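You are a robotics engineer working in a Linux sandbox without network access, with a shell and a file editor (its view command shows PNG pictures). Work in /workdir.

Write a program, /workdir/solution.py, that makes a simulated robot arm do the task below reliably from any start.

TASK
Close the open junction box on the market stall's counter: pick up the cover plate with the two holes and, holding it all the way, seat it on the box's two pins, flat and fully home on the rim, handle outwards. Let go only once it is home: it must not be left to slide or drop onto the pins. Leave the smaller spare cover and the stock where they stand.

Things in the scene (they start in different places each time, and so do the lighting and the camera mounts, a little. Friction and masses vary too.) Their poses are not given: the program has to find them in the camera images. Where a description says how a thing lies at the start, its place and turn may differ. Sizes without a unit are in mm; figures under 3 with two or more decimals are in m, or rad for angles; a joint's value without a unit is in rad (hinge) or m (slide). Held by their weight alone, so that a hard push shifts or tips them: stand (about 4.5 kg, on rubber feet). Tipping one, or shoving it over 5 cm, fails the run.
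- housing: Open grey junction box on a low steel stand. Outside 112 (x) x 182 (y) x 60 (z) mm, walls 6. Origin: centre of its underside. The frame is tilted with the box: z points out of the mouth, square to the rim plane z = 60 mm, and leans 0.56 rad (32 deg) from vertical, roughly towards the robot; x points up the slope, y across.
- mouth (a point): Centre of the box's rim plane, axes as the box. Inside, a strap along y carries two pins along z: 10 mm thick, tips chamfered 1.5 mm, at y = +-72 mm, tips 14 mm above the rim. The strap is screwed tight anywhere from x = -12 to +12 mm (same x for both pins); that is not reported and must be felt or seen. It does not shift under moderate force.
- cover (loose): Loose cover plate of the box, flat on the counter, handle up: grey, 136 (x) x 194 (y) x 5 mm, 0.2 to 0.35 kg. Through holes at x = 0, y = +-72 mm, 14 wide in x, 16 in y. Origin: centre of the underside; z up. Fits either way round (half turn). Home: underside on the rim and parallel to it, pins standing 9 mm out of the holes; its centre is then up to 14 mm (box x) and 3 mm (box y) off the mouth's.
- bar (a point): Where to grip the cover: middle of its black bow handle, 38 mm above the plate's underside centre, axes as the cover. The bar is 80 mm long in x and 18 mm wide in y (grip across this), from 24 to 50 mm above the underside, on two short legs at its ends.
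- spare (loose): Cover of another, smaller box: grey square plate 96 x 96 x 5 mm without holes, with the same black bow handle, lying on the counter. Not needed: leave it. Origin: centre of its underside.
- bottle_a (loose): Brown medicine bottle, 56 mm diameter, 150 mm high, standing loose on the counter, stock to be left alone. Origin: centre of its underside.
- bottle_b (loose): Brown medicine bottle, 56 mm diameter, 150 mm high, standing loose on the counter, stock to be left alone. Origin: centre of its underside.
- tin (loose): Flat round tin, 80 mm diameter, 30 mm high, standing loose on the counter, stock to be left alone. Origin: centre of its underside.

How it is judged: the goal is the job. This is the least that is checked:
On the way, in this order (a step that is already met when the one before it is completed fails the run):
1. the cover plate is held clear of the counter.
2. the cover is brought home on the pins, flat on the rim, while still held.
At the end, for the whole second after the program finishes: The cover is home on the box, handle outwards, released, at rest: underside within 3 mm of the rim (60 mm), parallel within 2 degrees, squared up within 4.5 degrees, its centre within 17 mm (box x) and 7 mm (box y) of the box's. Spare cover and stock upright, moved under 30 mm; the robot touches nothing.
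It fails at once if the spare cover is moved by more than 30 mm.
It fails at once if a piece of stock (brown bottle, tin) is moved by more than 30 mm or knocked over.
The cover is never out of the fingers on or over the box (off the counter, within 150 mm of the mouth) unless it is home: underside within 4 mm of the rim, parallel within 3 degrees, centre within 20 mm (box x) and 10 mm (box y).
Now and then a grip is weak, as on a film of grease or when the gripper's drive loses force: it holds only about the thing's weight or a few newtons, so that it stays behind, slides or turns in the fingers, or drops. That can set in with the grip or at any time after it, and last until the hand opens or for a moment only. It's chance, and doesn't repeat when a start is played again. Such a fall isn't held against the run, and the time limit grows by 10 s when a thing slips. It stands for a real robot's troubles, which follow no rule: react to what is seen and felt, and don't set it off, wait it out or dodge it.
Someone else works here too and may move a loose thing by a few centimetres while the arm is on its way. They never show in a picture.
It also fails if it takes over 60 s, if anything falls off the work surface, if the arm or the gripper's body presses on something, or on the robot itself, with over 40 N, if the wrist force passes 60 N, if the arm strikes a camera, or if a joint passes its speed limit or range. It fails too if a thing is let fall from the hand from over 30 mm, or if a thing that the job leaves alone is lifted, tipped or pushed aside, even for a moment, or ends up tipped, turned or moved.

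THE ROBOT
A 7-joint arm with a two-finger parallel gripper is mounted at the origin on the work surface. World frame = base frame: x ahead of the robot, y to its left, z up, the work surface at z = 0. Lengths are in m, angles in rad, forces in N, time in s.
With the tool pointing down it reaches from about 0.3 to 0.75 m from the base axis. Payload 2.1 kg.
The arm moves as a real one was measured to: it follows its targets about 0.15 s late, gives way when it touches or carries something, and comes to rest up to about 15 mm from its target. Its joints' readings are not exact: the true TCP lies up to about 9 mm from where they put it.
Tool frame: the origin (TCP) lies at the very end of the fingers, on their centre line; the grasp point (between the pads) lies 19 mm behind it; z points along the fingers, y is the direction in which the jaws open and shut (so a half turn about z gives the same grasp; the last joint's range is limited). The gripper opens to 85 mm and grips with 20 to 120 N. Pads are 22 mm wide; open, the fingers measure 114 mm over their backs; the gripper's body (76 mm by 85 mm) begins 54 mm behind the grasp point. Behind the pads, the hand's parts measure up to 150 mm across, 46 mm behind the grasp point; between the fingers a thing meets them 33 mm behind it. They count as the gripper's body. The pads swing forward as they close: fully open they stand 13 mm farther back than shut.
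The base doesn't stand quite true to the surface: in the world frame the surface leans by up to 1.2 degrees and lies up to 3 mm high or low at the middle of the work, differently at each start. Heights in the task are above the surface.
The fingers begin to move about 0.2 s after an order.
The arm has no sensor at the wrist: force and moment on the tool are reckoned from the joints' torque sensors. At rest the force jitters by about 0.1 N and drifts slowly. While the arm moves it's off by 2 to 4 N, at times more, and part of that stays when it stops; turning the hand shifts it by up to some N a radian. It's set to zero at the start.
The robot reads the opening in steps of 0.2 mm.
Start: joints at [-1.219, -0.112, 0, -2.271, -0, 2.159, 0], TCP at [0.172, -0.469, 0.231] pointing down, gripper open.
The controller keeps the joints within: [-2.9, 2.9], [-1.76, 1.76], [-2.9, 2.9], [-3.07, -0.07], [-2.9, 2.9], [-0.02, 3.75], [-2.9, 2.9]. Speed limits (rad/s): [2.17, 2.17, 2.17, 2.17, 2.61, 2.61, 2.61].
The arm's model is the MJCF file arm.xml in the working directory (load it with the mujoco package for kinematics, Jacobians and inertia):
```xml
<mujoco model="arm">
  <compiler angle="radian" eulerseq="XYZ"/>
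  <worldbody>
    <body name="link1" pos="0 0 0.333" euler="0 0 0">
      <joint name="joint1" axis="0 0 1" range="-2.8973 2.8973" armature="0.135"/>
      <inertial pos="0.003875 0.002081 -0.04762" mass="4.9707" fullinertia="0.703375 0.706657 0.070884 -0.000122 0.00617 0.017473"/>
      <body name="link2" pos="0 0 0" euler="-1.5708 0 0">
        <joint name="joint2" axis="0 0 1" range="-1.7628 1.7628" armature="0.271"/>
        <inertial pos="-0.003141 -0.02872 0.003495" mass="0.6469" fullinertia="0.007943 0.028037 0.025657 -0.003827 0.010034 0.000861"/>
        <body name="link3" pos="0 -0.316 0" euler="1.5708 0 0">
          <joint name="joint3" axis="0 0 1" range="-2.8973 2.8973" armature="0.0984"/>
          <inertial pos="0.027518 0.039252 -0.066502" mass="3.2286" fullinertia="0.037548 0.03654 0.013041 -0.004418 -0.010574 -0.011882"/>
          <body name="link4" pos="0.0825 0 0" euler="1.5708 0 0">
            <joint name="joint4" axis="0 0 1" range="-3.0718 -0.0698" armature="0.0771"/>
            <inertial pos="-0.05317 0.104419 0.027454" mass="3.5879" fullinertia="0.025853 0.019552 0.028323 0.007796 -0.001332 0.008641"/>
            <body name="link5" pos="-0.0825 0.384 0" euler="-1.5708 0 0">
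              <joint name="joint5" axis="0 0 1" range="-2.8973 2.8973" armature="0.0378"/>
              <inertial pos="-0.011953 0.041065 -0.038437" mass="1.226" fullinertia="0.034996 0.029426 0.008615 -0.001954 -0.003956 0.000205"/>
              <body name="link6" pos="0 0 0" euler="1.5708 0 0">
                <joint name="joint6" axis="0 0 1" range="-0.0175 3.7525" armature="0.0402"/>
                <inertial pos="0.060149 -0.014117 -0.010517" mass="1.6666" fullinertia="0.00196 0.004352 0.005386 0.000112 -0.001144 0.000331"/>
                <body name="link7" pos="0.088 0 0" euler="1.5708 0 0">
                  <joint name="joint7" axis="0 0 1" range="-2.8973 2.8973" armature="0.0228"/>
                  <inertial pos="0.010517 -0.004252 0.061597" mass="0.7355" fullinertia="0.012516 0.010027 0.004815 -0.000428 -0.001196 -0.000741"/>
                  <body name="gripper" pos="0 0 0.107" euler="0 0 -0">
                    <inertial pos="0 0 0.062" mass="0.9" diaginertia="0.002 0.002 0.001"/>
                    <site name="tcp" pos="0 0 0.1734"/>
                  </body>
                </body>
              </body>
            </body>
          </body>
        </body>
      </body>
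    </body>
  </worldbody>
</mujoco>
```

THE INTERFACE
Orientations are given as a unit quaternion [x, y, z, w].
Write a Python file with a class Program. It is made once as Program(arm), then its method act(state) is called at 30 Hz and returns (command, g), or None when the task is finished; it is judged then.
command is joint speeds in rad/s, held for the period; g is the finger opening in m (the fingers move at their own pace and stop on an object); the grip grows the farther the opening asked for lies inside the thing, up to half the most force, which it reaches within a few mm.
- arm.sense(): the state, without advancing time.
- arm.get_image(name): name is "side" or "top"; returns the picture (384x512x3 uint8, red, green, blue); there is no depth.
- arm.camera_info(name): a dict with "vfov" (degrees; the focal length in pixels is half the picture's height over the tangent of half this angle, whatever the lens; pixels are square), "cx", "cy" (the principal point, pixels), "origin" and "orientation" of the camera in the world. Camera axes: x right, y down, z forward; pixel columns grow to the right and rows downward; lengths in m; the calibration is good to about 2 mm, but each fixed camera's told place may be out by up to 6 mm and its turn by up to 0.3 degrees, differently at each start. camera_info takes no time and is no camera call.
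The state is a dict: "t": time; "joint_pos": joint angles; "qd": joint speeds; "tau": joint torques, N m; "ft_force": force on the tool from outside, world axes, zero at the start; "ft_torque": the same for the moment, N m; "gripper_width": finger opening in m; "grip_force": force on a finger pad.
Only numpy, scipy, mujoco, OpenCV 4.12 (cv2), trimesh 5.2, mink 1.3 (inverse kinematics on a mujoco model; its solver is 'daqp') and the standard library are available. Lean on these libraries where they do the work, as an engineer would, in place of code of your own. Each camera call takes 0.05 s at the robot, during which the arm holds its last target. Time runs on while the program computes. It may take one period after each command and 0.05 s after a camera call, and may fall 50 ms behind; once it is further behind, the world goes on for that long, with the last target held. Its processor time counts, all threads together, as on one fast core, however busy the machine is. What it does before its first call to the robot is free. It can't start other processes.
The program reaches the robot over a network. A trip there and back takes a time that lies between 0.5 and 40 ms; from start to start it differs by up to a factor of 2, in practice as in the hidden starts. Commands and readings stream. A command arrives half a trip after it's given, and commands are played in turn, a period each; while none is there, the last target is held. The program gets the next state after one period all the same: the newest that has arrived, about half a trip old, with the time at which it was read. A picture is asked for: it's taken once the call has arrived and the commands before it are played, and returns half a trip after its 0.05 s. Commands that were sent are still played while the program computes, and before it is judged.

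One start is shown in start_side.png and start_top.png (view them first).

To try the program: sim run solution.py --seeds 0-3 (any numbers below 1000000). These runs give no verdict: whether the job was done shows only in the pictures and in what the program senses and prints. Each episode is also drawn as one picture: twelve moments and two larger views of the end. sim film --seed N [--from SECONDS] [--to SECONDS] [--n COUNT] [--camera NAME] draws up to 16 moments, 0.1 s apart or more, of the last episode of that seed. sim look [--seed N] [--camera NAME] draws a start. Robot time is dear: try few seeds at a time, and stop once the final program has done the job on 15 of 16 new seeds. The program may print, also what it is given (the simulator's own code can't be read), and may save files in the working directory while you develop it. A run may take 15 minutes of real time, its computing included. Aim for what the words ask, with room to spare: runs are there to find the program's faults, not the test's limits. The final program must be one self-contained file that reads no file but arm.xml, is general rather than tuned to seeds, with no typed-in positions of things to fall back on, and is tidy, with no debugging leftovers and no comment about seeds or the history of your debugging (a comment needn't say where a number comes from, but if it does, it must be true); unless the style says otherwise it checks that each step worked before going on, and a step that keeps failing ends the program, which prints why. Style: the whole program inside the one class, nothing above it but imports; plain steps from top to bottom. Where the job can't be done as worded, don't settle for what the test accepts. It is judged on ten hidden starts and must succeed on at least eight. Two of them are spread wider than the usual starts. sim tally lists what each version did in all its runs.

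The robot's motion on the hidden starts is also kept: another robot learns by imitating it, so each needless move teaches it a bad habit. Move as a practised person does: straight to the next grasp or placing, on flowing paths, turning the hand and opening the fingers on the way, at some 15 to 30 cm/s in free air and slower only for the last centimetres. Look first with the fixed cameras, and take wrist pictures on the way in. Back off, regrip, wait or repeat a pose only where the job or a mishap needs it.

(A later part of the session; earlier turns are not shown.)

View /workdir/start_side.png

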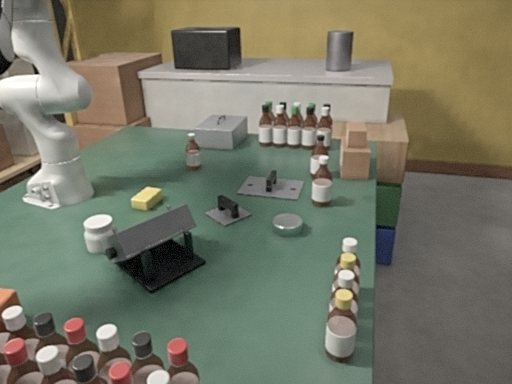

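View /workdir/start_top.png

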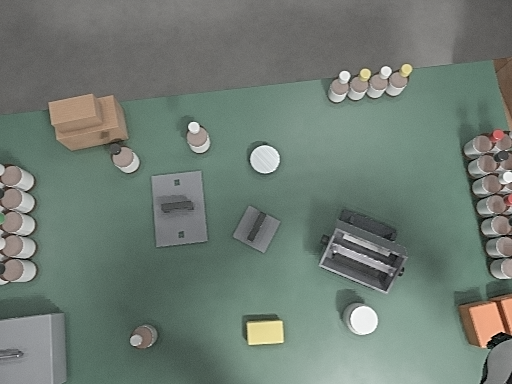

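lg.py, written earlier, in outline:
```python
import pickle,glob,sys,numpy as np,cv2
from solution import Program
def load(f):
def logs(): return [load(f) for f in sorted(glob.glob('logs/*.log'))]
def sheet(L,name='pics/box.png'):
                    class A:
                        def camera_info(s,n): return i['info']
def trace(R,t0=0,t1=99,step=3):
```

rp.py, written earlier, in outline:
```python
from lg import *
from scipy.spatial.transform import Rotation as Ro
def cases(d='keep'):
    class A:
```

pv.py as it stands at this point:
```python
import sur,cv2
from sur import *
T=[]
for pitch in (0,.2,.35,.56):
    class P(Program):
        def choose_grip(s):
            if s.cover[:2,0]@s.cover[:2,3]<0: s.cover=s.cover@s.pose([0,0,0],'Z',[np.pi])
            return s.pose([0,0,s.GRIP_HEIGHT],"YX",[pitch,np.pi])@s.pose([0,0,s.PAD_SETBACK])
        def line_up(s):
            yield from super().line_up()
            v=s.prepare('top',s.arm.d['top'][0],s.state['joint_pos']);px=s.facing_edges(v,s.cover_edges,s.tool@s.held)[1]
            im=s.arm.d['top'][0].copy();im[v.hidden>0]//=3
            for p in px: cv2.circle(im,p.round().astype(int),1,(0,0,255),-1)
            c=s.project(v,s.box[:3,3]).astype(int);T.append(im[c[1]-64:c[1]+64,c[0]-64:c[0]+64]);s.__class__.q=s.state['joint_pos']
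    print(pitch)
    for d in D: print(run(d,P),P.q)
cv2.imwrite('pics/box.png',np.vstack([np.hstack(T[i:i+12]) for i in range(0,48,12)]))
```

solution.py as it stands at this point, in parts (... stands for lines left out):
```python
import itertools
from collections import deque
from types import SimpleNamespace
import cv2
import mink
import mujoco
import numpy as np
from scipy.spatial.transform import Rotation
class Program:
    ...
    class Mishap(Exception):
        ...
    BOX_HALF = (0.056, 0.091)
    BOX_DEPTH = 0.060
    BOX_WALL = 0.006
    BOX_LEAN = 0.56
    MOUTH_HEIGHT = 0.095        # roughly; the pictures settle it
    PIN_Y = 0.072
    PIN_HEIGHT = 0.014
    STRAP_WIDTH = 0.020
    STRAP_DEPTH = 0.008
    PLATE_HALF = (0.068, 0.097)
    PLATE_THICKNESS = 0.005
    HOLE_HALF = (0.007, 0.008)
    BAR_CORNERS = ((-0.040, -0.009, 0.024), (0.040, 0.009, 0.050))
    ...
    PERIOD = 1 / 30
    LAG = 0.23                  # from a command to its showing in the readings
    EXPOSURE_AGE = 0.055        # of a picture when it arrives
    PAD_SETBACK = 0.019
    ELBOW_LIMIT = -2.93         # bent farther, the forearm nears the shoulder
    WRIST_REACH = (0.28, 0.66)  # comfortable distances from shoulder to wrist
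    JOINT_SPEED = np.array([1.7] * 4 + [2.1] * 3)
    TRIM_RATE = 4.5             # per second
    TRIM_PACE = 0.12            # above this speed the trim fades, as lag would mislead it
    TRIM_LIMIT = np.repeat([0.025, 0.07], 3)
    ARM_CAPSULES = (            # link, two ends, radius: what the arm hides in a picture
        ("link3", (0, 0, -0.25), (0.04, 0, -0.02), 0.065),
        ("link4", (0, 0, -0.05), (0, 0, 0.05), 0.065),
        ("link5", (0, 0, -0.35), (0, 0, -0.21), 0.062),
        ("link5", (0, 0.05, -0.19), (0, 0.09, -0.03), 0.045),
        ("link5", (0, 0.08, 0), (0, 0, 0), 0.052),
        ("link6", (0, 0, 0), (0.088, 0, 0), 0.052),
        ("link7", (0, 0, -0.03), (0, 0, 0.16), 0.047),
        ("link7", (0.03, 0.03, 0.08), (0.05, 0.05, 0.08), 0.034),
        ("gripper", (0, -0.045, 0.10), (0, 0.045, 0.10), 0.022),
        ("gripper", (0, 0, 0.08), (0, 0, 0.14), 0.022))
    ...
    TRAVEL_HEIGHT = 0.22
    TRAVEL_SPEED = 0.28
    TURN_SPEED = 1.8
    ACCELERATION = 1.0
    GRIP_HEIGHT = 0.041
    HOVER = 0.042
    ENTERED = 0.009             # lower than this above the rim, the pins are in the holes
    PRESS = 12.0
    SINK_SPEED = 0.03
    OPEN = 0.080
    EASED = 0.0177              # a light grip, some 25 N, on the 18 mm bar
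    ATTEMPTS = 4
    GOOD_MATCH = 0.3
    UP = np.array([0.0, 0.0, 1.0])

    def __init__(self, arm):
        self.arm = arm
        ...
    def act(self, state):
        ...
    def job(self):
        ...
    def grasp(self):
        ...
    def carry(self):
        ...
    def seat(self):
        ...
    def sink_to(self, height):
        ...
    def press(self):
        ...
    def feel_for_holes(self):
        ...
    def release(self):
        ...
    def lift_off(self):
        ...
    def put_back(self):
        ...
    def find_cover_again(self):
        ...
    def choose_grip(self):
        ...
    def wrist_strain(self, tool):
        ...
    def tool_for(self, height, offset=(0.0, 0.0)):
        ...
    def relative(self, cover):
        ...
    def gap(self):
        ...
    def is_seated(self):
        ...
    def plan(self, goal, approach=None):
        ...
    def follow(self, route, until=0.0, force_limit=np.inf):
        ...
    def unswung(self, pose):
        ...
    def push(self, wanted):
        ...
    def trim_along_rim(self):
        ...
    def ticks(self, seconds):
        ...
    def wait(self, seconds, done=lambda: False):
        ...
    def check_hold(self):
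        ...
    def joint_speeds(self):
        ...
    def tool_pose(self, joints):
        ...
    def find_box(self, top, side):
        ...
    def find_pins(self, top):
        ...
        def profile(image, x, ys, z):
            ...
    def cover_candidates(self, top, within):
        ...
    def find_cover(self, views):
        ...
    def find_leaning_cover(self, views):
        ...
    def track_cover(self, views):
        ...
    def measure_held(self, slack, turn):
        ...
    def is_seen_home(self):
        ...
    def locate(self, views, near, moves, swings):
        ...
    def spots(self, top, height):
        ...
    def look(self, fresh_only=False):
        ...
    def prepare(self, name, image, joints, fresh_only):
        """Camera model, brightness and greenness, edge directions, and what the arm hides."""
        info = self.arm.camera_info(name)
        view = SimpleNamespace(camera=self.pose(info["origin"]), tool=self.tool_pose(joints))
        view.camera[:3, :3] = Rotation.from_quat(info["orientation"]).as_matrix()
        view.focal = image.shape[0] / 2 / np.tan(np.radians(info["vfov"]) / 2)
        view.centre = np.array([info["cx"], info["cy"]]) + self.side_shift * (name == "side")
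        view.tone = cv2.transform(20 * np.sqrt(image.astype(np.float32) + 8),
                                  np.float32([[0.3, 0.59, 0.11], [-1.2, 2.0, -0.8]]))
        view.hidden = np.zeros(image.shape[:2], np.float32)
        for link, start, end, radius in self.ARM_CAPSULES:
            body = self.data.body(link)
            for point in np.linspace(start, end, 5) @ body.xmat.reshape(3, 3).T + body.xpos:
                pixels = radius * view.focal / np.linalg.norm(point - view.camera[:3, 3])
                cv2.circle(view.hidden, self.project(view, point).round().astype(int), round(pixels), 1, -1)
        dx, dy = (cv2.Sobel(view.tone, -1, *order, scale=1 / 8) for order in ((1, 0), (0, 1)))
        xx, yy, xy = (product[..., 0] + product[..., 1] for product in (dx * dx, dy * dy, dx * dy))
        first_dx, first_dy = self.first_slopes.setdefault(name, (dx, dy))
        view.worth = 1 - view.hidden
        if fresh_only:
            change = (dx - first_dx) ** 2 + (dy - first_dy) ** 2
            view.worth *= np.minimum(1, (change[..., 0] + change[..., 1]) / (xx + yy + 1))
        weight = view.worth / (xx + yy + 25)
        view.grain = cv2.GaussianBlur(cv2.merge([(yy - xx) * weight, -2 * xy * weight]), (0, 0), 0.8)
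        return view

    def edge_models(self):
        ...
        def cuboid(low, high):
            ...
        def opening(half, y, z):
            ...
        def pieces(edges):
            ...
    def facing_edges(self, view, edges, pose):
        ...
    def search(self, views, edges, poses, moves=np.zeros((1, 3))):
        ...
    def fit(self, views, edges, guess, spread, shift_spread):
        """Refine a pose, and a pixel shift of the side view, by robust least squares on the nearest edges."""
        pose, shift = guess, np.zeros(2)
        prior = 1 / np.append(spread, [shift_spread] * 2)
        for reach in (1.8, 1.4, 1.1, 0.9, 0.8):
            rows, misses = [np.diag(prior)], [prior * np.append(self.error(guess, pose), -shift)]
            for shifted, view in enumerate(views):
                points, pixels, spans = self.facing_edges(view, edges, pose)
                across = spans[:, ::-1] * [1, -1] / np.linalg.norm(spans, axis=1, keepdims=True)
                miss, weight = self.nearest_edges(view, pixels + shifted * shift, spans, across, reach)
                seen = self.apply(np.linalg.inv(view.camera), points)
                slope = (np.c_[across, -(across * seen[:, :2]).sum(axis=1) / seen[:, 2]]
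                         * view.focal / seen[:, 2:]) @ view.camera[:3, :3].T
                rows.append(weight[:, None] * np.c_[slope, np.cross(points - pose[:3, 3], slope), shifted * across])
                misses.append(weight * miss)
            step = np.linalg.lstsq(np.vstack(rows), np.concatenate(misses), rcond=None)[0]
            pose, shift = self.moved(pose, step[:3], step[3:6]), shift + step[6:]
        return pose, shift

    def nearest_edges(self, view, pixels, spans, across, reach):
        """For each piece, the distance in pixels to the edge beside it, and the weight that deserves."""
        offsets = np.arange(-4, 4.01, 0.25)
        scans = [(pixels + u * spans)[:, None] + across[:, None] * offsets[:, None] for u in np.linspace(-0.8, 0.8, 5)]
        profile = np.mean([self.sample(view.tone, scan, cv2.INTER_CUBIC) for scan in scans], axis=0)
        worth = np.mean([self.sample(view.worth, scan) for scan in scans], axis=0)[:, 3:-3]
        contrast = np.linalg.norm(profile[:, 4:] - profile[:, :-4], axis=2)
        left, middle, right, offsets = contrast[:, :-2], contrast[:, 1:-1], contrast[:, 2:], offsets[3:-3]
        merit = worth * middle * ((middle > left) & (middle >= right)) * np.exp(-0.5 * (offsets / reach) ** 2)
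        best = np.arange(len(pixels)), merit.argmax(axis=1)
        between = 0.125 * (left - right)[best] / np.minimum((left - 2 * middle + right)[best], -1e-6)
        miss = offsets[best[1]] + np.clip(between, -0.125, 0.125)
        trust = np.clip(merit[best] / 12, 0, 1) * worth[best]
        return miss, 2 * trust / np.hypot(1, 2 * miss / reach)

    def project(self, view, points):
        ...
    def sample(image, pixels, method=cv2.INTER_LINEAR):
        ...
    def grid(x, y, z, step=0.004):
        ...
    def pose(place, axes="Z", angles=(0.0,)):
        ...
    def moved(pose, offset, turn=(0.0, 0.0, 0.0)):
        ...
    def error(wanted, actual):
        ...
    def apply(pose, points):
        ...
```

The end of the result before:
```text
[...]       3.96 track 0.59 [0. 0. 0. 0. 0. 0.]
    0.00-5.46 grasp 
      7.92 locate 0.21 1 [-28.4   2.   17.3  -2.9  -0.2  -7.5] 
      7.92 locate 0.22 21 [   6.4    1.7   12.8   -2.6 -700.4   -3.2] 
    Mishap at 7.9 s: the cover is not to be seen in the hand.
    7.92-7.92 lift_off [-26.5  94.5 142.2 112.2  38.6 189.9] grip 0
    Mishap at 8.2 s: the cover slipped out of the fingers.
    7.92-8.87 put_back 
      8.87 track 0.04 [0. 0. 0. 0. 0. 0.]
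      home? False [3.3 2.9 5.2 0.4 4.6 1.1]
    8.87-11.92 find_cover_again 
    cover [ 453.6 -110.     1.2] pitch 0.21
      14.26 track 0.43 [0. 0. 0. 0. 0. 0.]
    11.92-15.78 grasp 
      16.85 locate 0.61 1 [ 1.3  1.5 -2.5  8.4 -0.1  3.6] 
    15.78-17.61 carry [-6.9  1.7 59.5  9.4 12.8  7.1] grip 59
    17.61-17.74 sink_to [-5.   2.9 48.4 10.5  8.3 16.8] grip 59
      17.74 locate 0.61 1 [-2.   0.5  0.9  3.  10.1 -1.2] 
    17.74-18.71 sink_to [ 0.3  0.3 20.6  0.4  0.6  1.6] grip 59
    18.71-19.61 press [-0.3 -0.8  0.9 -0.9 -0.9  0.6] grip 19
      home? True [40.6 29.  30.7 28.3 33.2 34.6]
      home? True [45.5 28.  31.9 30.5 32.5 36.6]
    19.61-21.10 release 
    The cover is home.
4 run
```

```bash
cd /workdir; sim film --seed 10 --from 7.4 --to 9.2 --n 12 --camera side;  python - <<'E'
from lg import *
L=logs();trace(pick(L,538.5,-255.9),7.3,9,1);trace(pick(L,564.2,-311.3),10.6,11.8,2)
E
```

```text
picture: /workdir/pics/part_1_10.png
7.33 carry   [-98.3 240.8 176.3 238.1 253.6 593.4] e [ 33.3 -62.5 -13.4] tr [-3.9  1.2  3.9] F [-0.  -0.7 -1.8] 17.2 59
7.36 carry   [-94.6 232.7 174.4 233.3 240.1 569.4] e [ 33.6 -62.6 -13.8] tr [-3.9  1.4  4. ] F [-1.1 -2.1 -0.8] 17.2 59
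7.39 carry   [-90.8 224.7 172.4 228.1 226.6 545.4] e [ 34.  -62.8 -14.1] tr [-3.8  1.7  4.1] F [ 0.1 -1.6 -2.4] 17.2 59
7.42 carry   [-87.1 216.6 170.5 222.7 213.3 521.5] e [ 34.4 -63.1 -14.4] tr [-3.8  1.9  4.3] F [-0.1 -2.2 -2. ] 17.2 59
7.46 carry   [-83.4 208.5 168.5 217.1 200.2 497.6] e [ 34.8 -63.3 -14.7] tr [-3.7  2.2  4.4] F [-0.4 -0.1 -2.3] 17.2 59
7.49 carry   [-79.7 200.5 166.5 211.2 187.2 473.8] e [ 35.2 -63.6 -15. ] tr [-3.7  2.4  4.5] F [ 0.  -2.6 -1.6] 17.2 59
7.53 carry   [-75.9 192.4 164.5 205.  174.4 450.2] e [ 35.6 -63.9 -15.3] tr [-3.6  2.6  4.6] F [-2.  -2.6 -1.9] 17.2 59
7.56 carry   [-72.2 184.4 162.5 198.7 161.8 426.7] e [ 36.  -64.2 -15.6] tr [-3.6  2.8  4.7] F [-2.1 -4.  -3.1] 17.2 59
7.59 carry   [-68.4 176.3 160.5 192.  149.5 403.3] e [ 36.2 -64.5 -16.1] tr [-3.5  3.   4.8] F [-2.8 -1.8 -2.5] 17.2 59
7.62 carry   [-64.6 168.2 158.5 185.2 137.4 380.2] e [ 36.5 -64.8 -16.5] tr [-3.4  3.2  4.9] F [-1.9 -1.6 -3. ] 17.2 59
7.66 carry   [-60.8 160.1 156.5 178.2 125.7 357.4] e [ 36.6 -65.1 -17.2] tr [-3.3  3.4  4.9] F [-1.  -1.  -2.5] 17.2 59
7.69 carry   [-56.9 152.  154.6 170.8 114.3 334.9] e [ 36.6 -65.3 -18. ] tr [-3.2  3.6  5. ] F [ 0.5 -1.7 -3.5] 17.2 59
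7.72 carry   [-53.  143.8 152.6 163.  103.2 313. ] e [ 36.6 -65.4 -18.9] tr [-3.1  3.8  5.1] F [ 0.1 -1.7 -2.4] 17.2 59
7.76 carry   [-49.1 135.6 150.6 154.9  92.5 291.4] e [ 36.4 -65.5 -20.1] tr [-3.   4.   5.1] F [-0.1 -1.9 -2.6] 18.0 3
7.79 carry   [-44.8 127.4 148.7 146.7  80.9 270.3] e [ 35.6 -65.5 -21.6] tr [-2.9  4.1  5.2] F [-0.6 -0.6 -2.3] 18.4 0
7.83 carry   [-40.  119.3 147.  138.3  69.1 249.5] e [ 34.3 -65.6 -23.7] tr [-2.8  4.3  5.2] F [-0.9 -1.1 -1.4] 18.4 0
7.86 carry   [-35.2 111.1 145.4 129.8  57.9 229.1] e [ 32.9 -65.5 -26.1] tr [-2.8  4.5  5.2] F [-0.1 -1.9 -0.7] 18.4 0
7.89 carry   [-30.7 102.9 143.8 121.1  47.8 209.3] e [ 31.6 -65.2 -28.8] tr [-2.8  4.6  5.2] F [-0.2 -3.1  0.2] 18.4 0
7.92 lift_of [-26.5  94.5 142.2 112.2  38.6 189.9] e [ 27.2 -56.1 -27. ] tr [-2.7  4.8  5.2] F [ 1.1 -1.   0.2] 18.4 0
8.17 lift_of [ 478.9 -167.3  217.4] e [ 11.6 -12.6 -15.4] tr [-2.1  5.3  4.3] F [ 0.8 -2.5  0.1] 0.0 0
8.20 lift_of [ 479.3 -167.1  216.6] e [ 11.8 -13.  -14.6] tr [-1.4  5.4  3.5] F [ 1.  -1.8 -0.4] 0.0 0
8.23 lift_of [ 480.  -166.   215.9] e [ 12.1 -14.4 -14. ] tr [-0.6  5.   2.8] F [ 0.  -1.2  0.1] 0.0 0
8.27 lift_of [ 480.7 -164.8  215.5] e [ 12.2 -15.7 -13.6] tr [0.1 4.4 2.2] F [ 0.3  1.3 -0.1] 0.0 0
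8.30 lift_of [ 481.4 -164.7  215.3] e [ 11.9 -16.2 -13.1] tr [0.8 3.7 1.6] F [1.  1.2 0.8] 0.0 0
8.33 lift_of [ 481.9 -165.9  214.9] e [ 11.2 -15.3 -12.3] tr [1.4 2.9 0.9] F [0.8 0.8 1.1] 0.0 0
8.37 lift_of [ 481.9 -168.4  214.4] e [ 10.4 -13.3 -11.2] tr [2.  2.2 0.4] F [1.  0.7 1. ] 0.0 0
8.40 lift_of [ 481.8 -171.4  213.7] e [  9.6 -10.5  -9.9] tr [ 2.5  1.8 -0.1] F [ 0.4 -0.3 -0.1] 1.4 0
8.43 lift_of [ 481.6 -174.6  212.9] e [ 8.8 -7.6 -8.5] tr [ 3.1  1.6 -0.5] F [ 1.3 -1.1  0.7] 6.0 0
8.47 lift_of [ 481.5 -177.5  212.2] e [ 8.  -5.1 -7.2] tr [ 3.5  1.6 -0.8] F [ 0.  -1.   0.4] 10.8 0
8.50 lift_of [ 481.7 -180.   211.5] e [ 7.2 -3.  -5.9] tr [ 4.   1.7 -1.1] F [-0.2 -2.   0. ] 15.7 0
8.53 lift_of [ 482.  -181.8  211.1] e [ 6.3 -1.6 -4.9] tr [ 4.4  1.8 -1.4] F [-0.3 -2.4  0.6] 20.7 0
8.57 lift_of [ 482.6 -183.1  210.7] e [ 5.5 -0.7 -4. ] tr [ 4.8  1.9 -1.6] F [ 0.1 -2.3  0.3] 25.9 0
8.60 lift_of [ 483.4 -183.9  210.5] e [ 4.7 -0.4 -3.3] tr [ 5.1  1.9 -1.8] F [ 0.6 -2.   1.1] 30.8 0
8.63 lift_of [ 484.4 -184.3  210.4] e [ 3.9 -0.6 -2.7] tr [ 5.2  1.9 -1.9] F [ 0.4 -2.3  1.6] 35.8 0
8.67 lift_of [ 485.3 -184.5  210.4] e [ 3.1 -0.9 -2.2] tr [ 5.4  1.8 -2. ] F [ 0.9 -1.9  1.8] 40.8 0
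8.70 lift_of [ 486.3 -184.6  210.5] e [ 2.3 -1.2 -1.8] tr [ 5.4  1.6 -2.1] F [ 0.2 -2.1  1.3] 45.7 0
8.73 lift_of [ 487.1 -184.6  210.5] e [ 1.7 -1.6 -1.4] tr [ 5.5  1.4 -2.1] F [ 0.4 -1.7  1.3] 50.7 0
8.77 lift_of [ 487.8 -184.7  210.5] e [ 1.1 -1.9 -1.1] tr [ 5.4  1.2 -2.2] F [-0.3 -2.2  1.5] 55.7 0
8.80 lift_of [ 488.4 -184.7  210.5] e [ 0.7 -2.2 -0.9] tr [ 5.4  1.  -2.2] F [-0.5 -2.9  1.1] 60.4 0
8.83 lift_of [ 488.8 -184.9  210.5] e [ 0.3 -2.3 -0.6] tr [ 5.4  0.7 -2.2] F [-0.5 -2.6  0.7] 65.2 0
8.87 find_co [ 489.1 -185.   210.5] e [-0.1 -3.3 -0.1] tr [ 5.3  0.5 -2.2] F [-0.5 -2.7  1.1] 70.0 0
10.62 sink_to [-0.6  0.5 22.6 -0.1  0.9 -0.4] e [ 0.6 -0.5 -8.6] tr [11.4 -1.9 -0.1] F [-0.2  1.5 -2.7] 17.4 59
10.68 press   [-0.1  0.3 20.5 -0.3  0.5 -0.3] e [ 0.1 -0.3 -8.4] tr [11.3 -1.9 -0.1] F [ 0.5  1.7 -2.1] 17.4 59
10.75 press   [ 0.2  0.1 18.6 -0.5  0.4 -0.2] e [-0.2 -0.2 -8.5] tr [11.3 -1.9 -0.1] F [ 0.8  1.6 -2.7] 17.4 59
10.82 press   [ 0.3 -0.  16.8 -0.6  0.4 -0.2] e [-0.3  0.  -8.6] tr [11.2 -1.9 -0.1] F [ 0.9  1.2 -1.8] 17.4 59
10.88 press   [ 0.2 -0.2 15.  -0.8  0.6 -0.1] e [-0.2  0.1 -8.5] tr [11.2 -1.9 -0.1] F [ 0.3  1.5 -1.1] 17.4 59
10.95 press   [ 0.1 -0.3 13.1 -0.9  0.7  0. ] e [-0.1  0.3 -8.4] tr [11.2 -1.8 -0.1] F [-0.3  2.  -0.8] 17.4 59
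11.02 press   [ 0.  -0.5 11.3 -1.2  0.5 -0. ] e [-0.1  0.4 -8.1] tr [11.2 -1.7 -0.1] F [-0.2  2.2  0.3] 17.4 60
11.08 press   [ 0.9 -0.6  9.7 -1.7 -1.3 -0.4] e [-0.8  0.6 -8.3] tr [11.  -1.6 -0.1] F [-0.3  1.4 -1.7] 17.4 60
11.15 press   [ 0.9 -0.7  8.  -1.9 -1.  -0.4] e [-2.9  0.7 -8.6] tr [11.  -1.6 -0.1] F [ 0.4  1.7 -2.6] 17.4 60
11.22 press   [ 0.9 -0.8  6.2 -2.1 -1.1 -0.6] e [-2.9  0.7 -8.8] tr [11.  -1.6 -0.1] F [ 1.   2.1 -2.8] 17.4 60
11.28 press   [ 0.8 -0.7  4.4 -2.2 -1.4 -0.9] e [-2.8  0.7 -8.9] tr [11.  -1.6 -0.1] F [ 1.1  2.1 -3.1] 17.4 60
11.35 press   [ 0.7 -0.7  2.6 -2.5 -2.4 -1.4] e [-2.7  0.7 -9.1] tr [11.  -1.6 -0.1] F [ 1.5  2.3 -2.6] 17.4 60
11.42 press   [ 0.7 -0.7  0.8 -2.9 -3.8 -1.9] e [-2.6  0.7 -9.3] tr [11.  -1.6 -0.1] F [ 1.4  2.5 -2.8] 17.4 60
11.48 press   [ 0.6 -0.8 -0.9 -3.2 -4.7 -2.3] e [-2.5  0.7 -9.2] tr [11.  -1.6 -0.1] F [0.3 1.2 1.5] 17.8 22
11.55 press   [ 0.6 -1.  -1.6 -3.4 -4.9 -2.4] e [-2.5  0.9 -9.2] tr [11.  -1.6 -0.1] F [-0.8  1.7  6.2] 17.8 21
11.62 press   [ 0.6 -1.  -1.6 -3.5 -5.  -2.3] e [-2.6  0.9 -9.8] tr [11.  -1.6 -0.1] F [-1.2  1.7  6.1] 17.8 21
11.68 press   [ 0.6 -1.  -1.6 -3.5 -4.9 -2.2] e [ -2.5   0.9 -10.2] tr [11.  -1.6 -0.1] F [-1.2  1.5  6.4] 17.8 21
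```

View /workdir/pics/part_1_10.png

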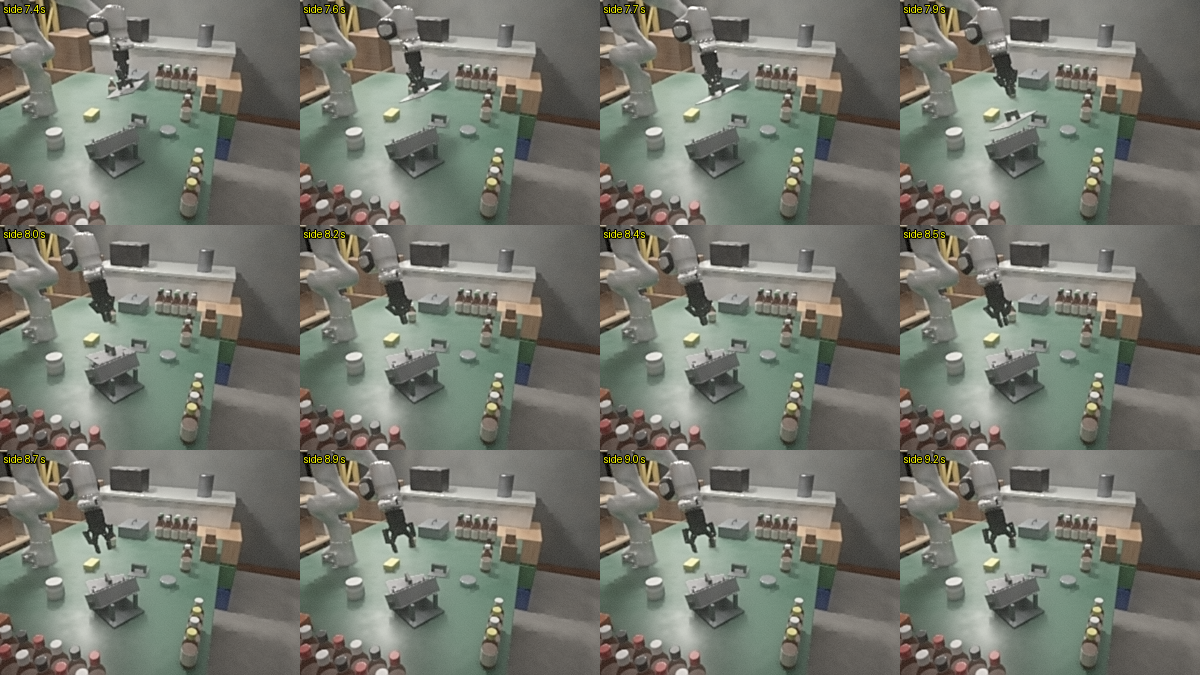

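```bash
cd /workdir; sed -i 's/EASED = 0.0177/EASED = 0.0176/' solution.py; cat > t3.py <<'E'
from rp import *
IM=[]
for P,g,pairs,mk,T in cases(sys.argv[1]):
    pin=-P.relative(P.box)[0];col=[]
    for p in (pairs[0],pairs[-1]):
        v=mk(p,False)[0];G=np.array([[(x,y,.014) for y in np.arange(.1,-.1,-.0007)] for x in np.arange(.04,-.04,-.0007)])
        im=P.sample(p[0]['im'][...,::-1].copy(),P.project(v,P.apply(P.box,G)),cv2.INTER_CUBIC)
        for y in (10,276): cv2.line(im,(y-8,int((.04-pin)/.0007)),(y+8,int((.04-pin)/.0007)),(0,0,255))
        col.append(im)
    cv2.putText(col[0],'%.0f %.1f'%(P.box[0,3]*1e3,pin*1e3),(90,12),0,.4,(0,255,255));IM.append(np.vstack(col))
    v=mk(pairs[-1],True);m,c=P.locate(v,P.home,P.grid(.006,.004,0,.002),[0.])
    pr=[t for t in T if t['tag']=='press'];f0=pr[0]['ft_force'];n=P.box[:3,2];z1=pr[-1]['gap'][2]
    bump=max([(t['ft_force']-f0)@n for t in pr if .008<t['gap'][2]-z1<.016]+[0])
    at=min(pr,key=lambda t:abs(t['gap'][2]-z1-.014))['gap']
    print(P.box[:2,3]*1e3,'pin %.1f'%(pin*1e3),'rest',P.relative(c)*1e3,'at tips',at[:2]*1e3,'end',pr[-1]['gap'][:3]*1e3,'bump %.1f'%bump)
IM+=[IM[0]*0]*(-len(IM)%5);cv2.imwrite('pics/box.png',np.vstack([np.hstack(IM[i:i+5]) for i in range(0,len(IM),5)]))
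E
python t3.py keep
```

View /workdir/pics/box.png

```text
[ 595.1 -186. ] pin 2.0 rest [-3.   1.2  2.   1.   1.7  0.7] at tips [-0.6 -0.2] end [-0.8  0.1  1.8] bump 0.5
[ 535.7 -202.7] pin 5.0 rest [-3.1 -0.   0.3 -1.   4.  -2.8] at tips [1.3 0.2] end [-0.1 -0.1  2.2] bump 1.3
[ 409.8 -389.7] pin 3.0 rest [ -3.8  -2.6  -1.5 -10.7   5.3  -1. ] at tips [ 0.2 -0. ] end [-0.2  0.9  0.7] bump 0.0
[ 622.2 -265.4] pin -10.5 rest [-2.7 -0.5  0.1 -4.3 -1.6 -2.3] at tips [0.1 0.6] end [ 0.1  0.1 -0.3] bump 0.2
[ 381.5 -212.7] pin 8.2 rest [-6.2 -0.5 -1.  -5.7 -9.9 -3.6] at tips [ 0.2 -0.6] end [-0.2  0.3  0.1] bump 0.0
[ 486.1 -354.3] pin -3.0 rest [ -3.    0.7   1.    1.7 -12.2   1.8] at tips [0.5 0.2] end [-2.   0.2 -0.6] bump 2.1
[ 406.3 -235.5] pin -5.0 rest [-0.4 -2.2  4.3 13.1 -4.7 -2.6] at tips [1.4 0.7] end [ 0.8 -1.9  5.7] bump 0.0
[ 529.1 -244.7] pin 6.0 rest [-4.2 -0.5 -1.5 -2.5  2.9 -2.1] at tips [-0.5  0.4] end [-0.3 -0.  -0.7] bump 1.0
[ 489.1 -265.3] pin 12.0 rest [-3.4 -1.2 -0.3 -4.4  0.9 -2.6] at tips [ 0.3 -0. ] end [-0.4  0.  -0.4] bump 2.0
[ 538.5 -255.9] pin -5.5 rest [-2.6  1.2  0.7  0.9  4.4 -1. ] at tips [-0.2  1. ] end [-1.4  1.3  1.1] bump 3.9
[ 364.4 -341.9] pin -6.2 rest [-1.9  0.8  5.   4.1  0.9 -1.7] at tips [-0.3 -0.7] end [0.3 1.  2.4] bump 2.3
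[ 593.5 -273.5] pin 12.0 rest [-3.5 -0.  -1.2 -2.9  0.6 -2.2] at tips [-4.7 -1. ] end [-2.7 -0.5  0.5] bump 2.7
[ 576.3 -128.9] pin -3.0 rest [-3.7  0.7  1.1  8.   6.9 -3.8] at tips [0.7 0.2] end [-0.3  0.5  0.8] bump 1.1
[ 595.3 -236.3] pin -6.8 rest [-5.5  0.2 -0.3 -9.3 -5.  -4.5] at tips [-0.1 -0.5] end [-0.2 -0.1  0.6] bump 2.0
[ 631.6 -216.6] pin -5.0 rest [-4.4  1.5  1.4 -3.3 -6.  -1.4] at tips [-1.1 -0.5] end [-1.2  0.5  4.2] bump 10.1
[ 593.5 -273.5] pin 12.0 rest [-3.7 -0.2 -1.2 -3.5  0.3 -3.8] at tips [-0.6 -0.1] end [-1.6 -0.3 -0.7] bump 0.9
[ 406.3 -235.5] pin -5.0 rest [-1.1  0.2  3.1  1.6 -6.9  1.8] at tips [-0.8  0.1] end [-0.7  0.   0.8] bump 0.9
[ 631.6 -216.6] pin -5.0 rest [-4.4 -0.4  1.2 -4.5 -5.  -0.7] at tips [-0.7 -0.4] end [-0.5 -0.1  0.1] bump 0.1
[ 564.2 -311.3] pin 10.8 rest [-3.8 -2.  -1.7  1.6  0.8 -0.5] at tips [ 0.3 -0.4] end [-1.5 -1.5 -1.1] bump 1.7
[ 449.2 -351.1] pin -4.0 rest [-3.5 -0.9  0.8  0.7  3.7 -4.6] at tips [-0.3  0.4] end [-0.2 -0.3  1.2] bump 0.0
[ 405.2 -353.5] pin -8.0 rest [-0.8  0.   5.1  2.  -4.7  3.3] at tips [0.4 1.1] end [0.5 0.1 5.4] bump 0.0
```

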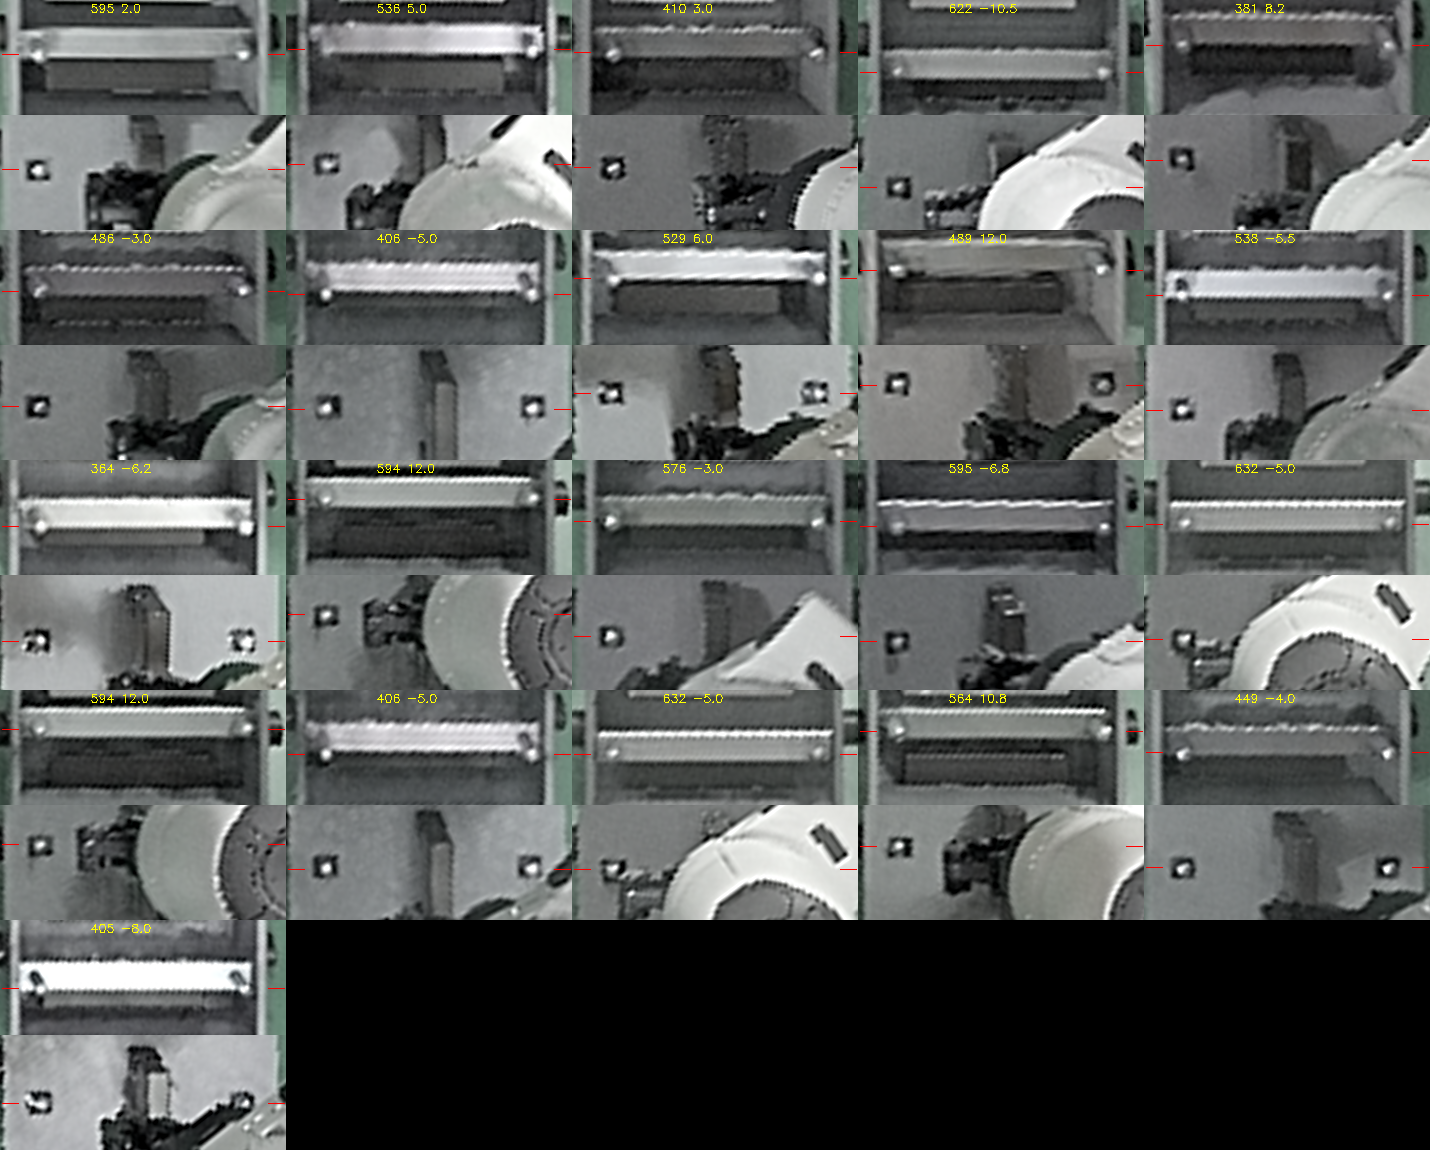

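```bash
cd /workdir; cat > t4.py <<'E'
from rp import *
rows=[];seen=set()
for P,g,pairs,mk,T in cases('keep'):
    k=tuple((P.box[:2,3]*100).round())
    if k in seen or P.box[0,3]>.45: continue
    seen.add(k);T=[]
    for p,cam,ed,pose in ((pairs[0],0,P.box_edges,P.box),(pairs[0],1,P.box_edges,P.box),(pairs[-1],1,P.cover_edges,P.home)):
        i=p[cam];i['shift']=P.side_shift;v=mk(p,False)[cam]
        _,px,sp=P.facing_edges(v,ed,pose);c=P.project(v,pose[:3,3]).round().astype(int)
        im=cv2.resize(i['im'][c[1]-30:c[1]+50,c[0]-56:c[0]+56,::-1],None,fx=4.5,fy=4.5,interpolation=cv2.INTER_CUBIC)
        for a in px: cv2.circle(im,(((a-c+[56.5,30.5])*4.5-.5)*16).astype(int),14,(0,0,255),-1,cv2.LINE_AA,4)
        T.append(im)
    print(k,P.side_shift);rows.append(np.hstack(T))
cv2.imwrite('pics/box.png',np.vstack(rows))
E
python t4.py
```

View /workdir/pics/box.png

```text
(np.float64(41.0), np.float64(-39.0)) [0.3 0.8]
(np.float64(38.0), np.float64(-21.0)) [ 2.4 -0.2]
(np.float64(41.0), np.float64(-24.0)) [ 2.6 -0. ]
(np.float64(36.0), np.float64(-34.0)) [ 1.7 -0.1]
(np.float64(45.0), np.float64(-35.0)) [-0.4  0.3]
(np.float64(41.0), np.float64(-35.0)) [-0.9 -1.3]
```

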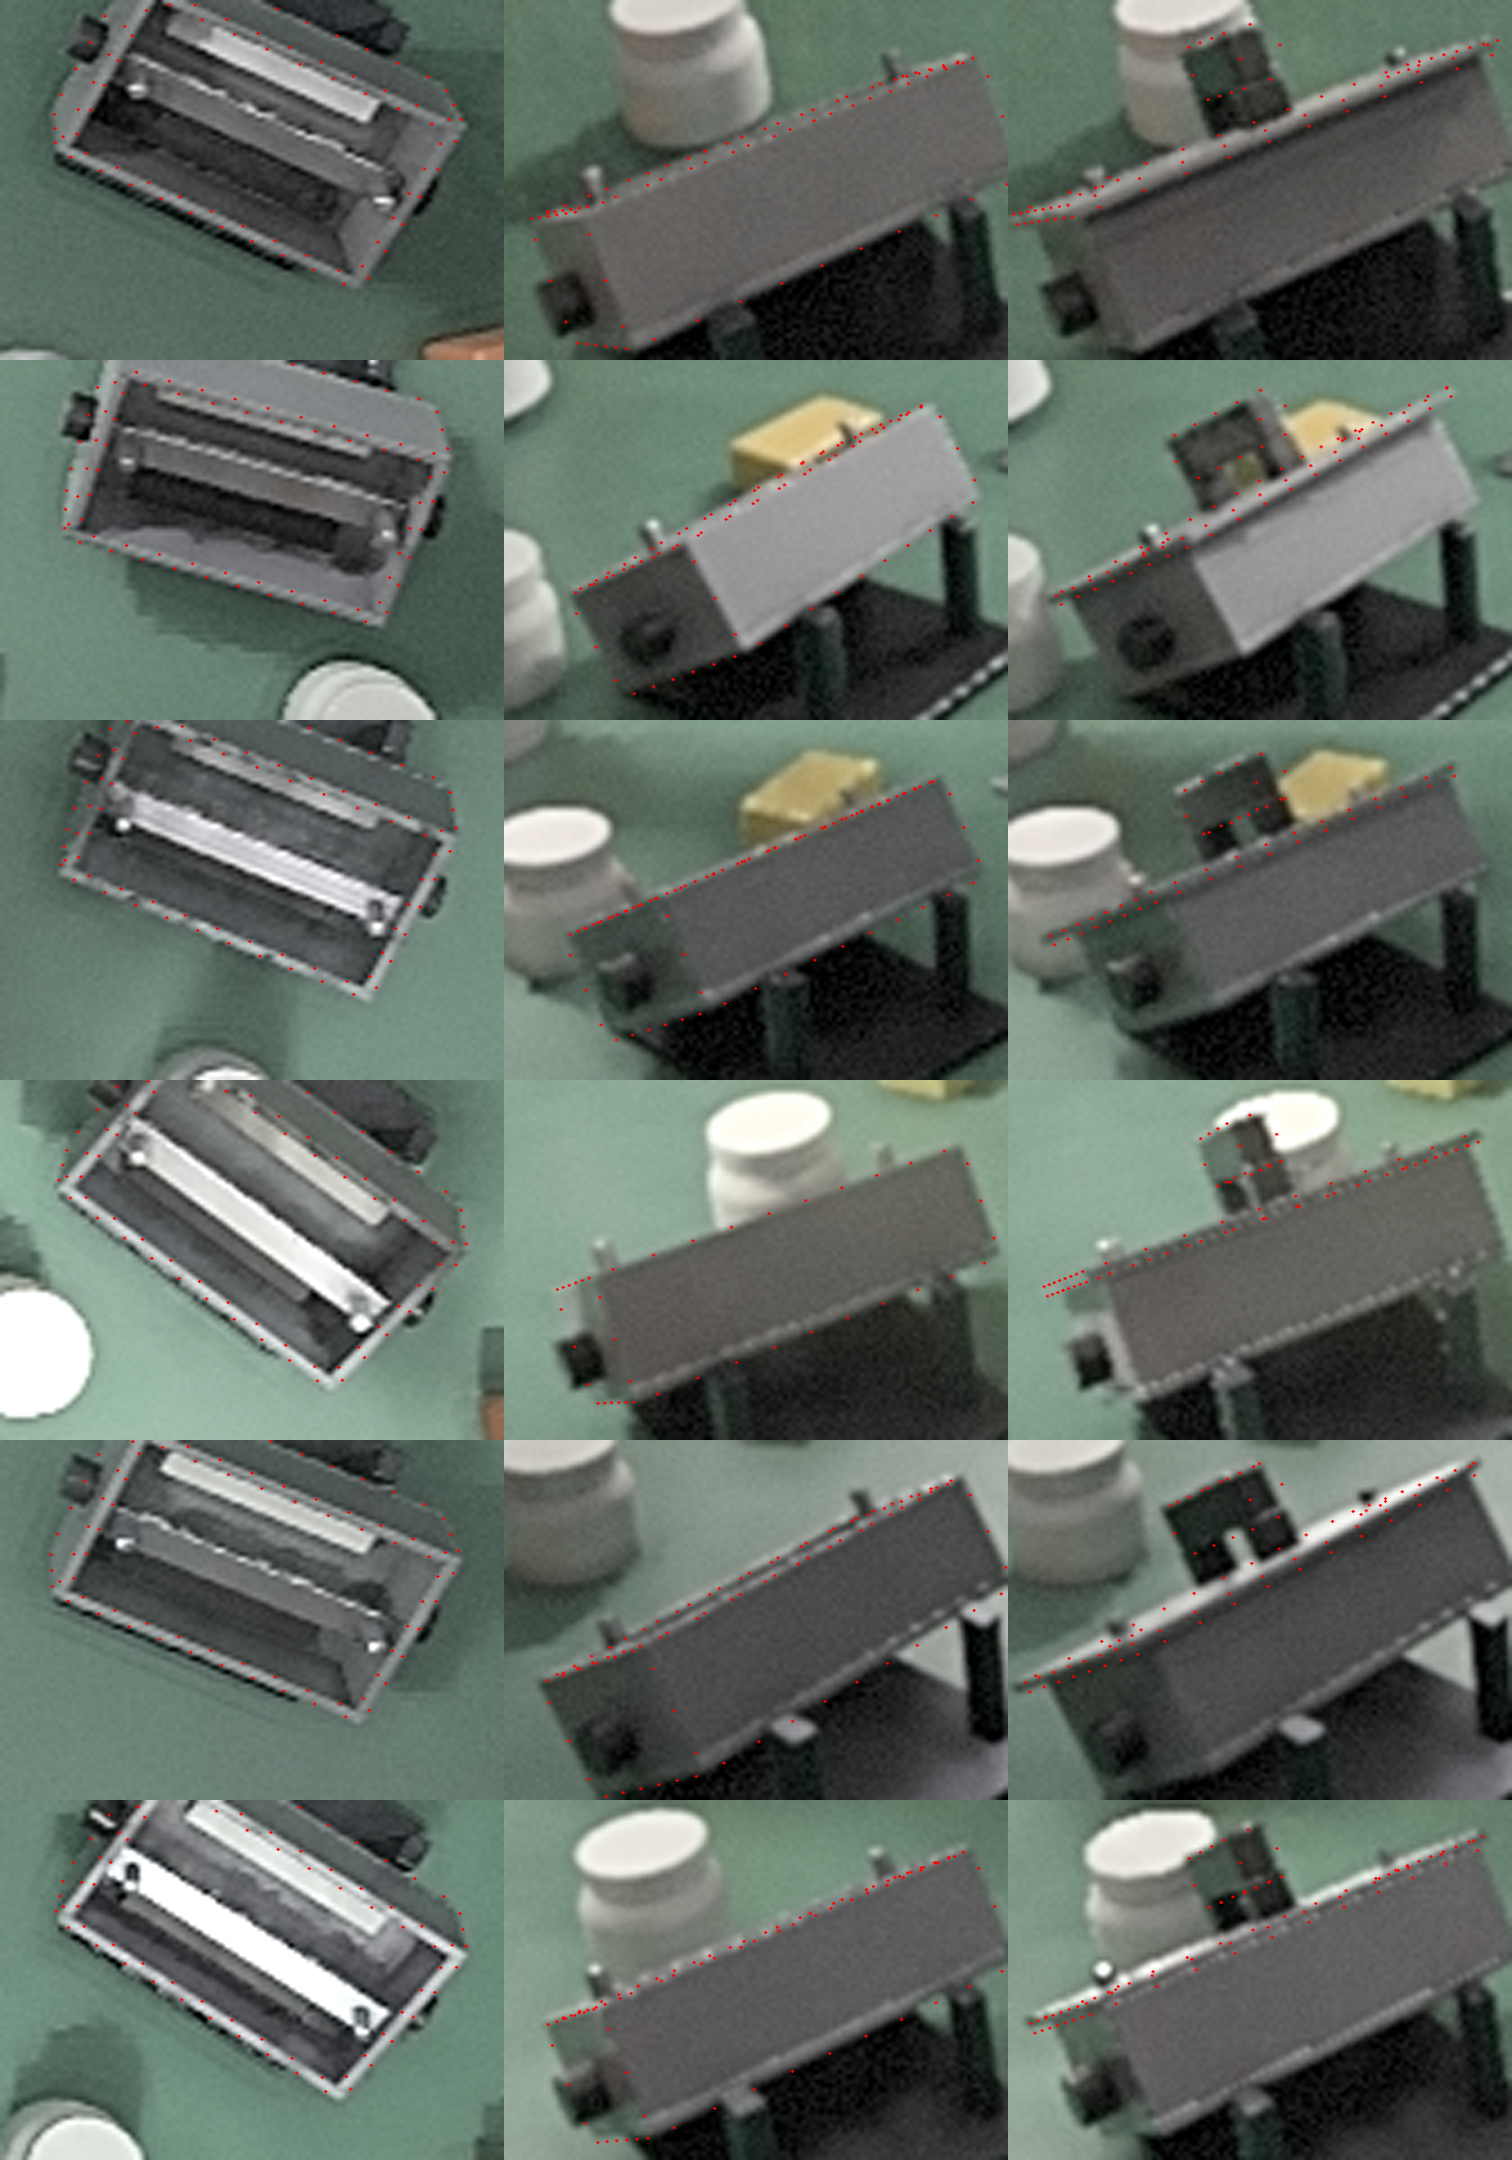

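```bash
cd /workdir; cp logs/*.log /tmp/; cat > t5.py <<'E'
import rp,re,importlib,types,sys
from rp import *
from multiprocessing import Pool
src=open('solution.py').read()
def ev(subs):
    s=src
    for a,b in subs: assert a in s,a; s=s.replace(a,b)
    m={};exec(s,m);rp.Program=m['Program'];out=[];M=[]
    for P,g,pairs,mk,T in rp.cases():
        P.held=np.linalg.inv(g);L=[p for p in pairs if p[0]['tag'] in('carry','line_up','sink_to')][-2:]
        try:
            for p in L:
                P.look=lambda fresh_only=False:mk(p,fresh_only);P.measure_held(.036 if p is L[0] else .012,.15)
        except P.Mishap: out.append(np.full(6,.099));continue
        P.tool=[t for t in T if t['tag']=='release'][0]['tool'];out.append(P.gap())
    o=np.array(out)*1e3;return subs,o[:,2],np.sqrt((o[:,2]**2).mean())
V=[[],[('yy + 25','yy + 60')],[('yy + 25','yy + 120')],[('(0, 0), 0.8)','(0, 0), 0.5)')],[('(0, 0), 0.8)','(0, 0), 1.3)')],[('(0, 0), 0.8)','(0, 0), 1.3)'),('yy + 25','yy + 60')],
 [('merit[best] / 12','merit[best] / 25')],[('(1.8, 1.4, 1.1, 0.9, 0.8)','(3,2.2,1.6,1.2,.9)')]]
for r in Pool(4).imap(ev,V):print(*r,sep='\n   ')
E
OMP_NUM_THREADS=1 python t5.py
```

```text
[]
   [ 1.9 -0.1  0.3 -0.9 -0.2 -0.5  4.1 -0.7  1.9  0.6  2.3  0.3  3.3  0.2  4.3 -0.7  0.8  0.1 -1.1  1.1  5.4]
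   2.105208471744342
multiprocessing.pool.RemoteTraceback: 
"""
Traceback (most recent call last):
  File "/workdir/t5.py", line 9, in ev
    for P,g,pairs,mk,T in rp.cases():
                          ~~~~~~~~^^
  File "/workdir/rp.py", line 10, in cases
    v=mk(pairs[0],False);P.find_box(*v);P.find_pins(v[0]);P.find_cover(v);P.aim=T[0]["tool"];g=P.choose_grip()
                                                                                               ~~~~~~~~~~~~~^^
  File "<string>", line 316, in choose_grip
AttributeError: 'Program' object has no attribute 'cover'. Did you mean: 'moved'?
"""

The above exception was the direct cause of the following exception:

Traceback (most recent call last):
  File "/workdir/t5.py", line 19, in <module>
    for r in Pool(4).imap(ev,V):print(*r,sep='\n   ')
             ~~~~~~~~~~~~^^^^^^
AttributeError: 'Program' object has no attribute 'cover'
```

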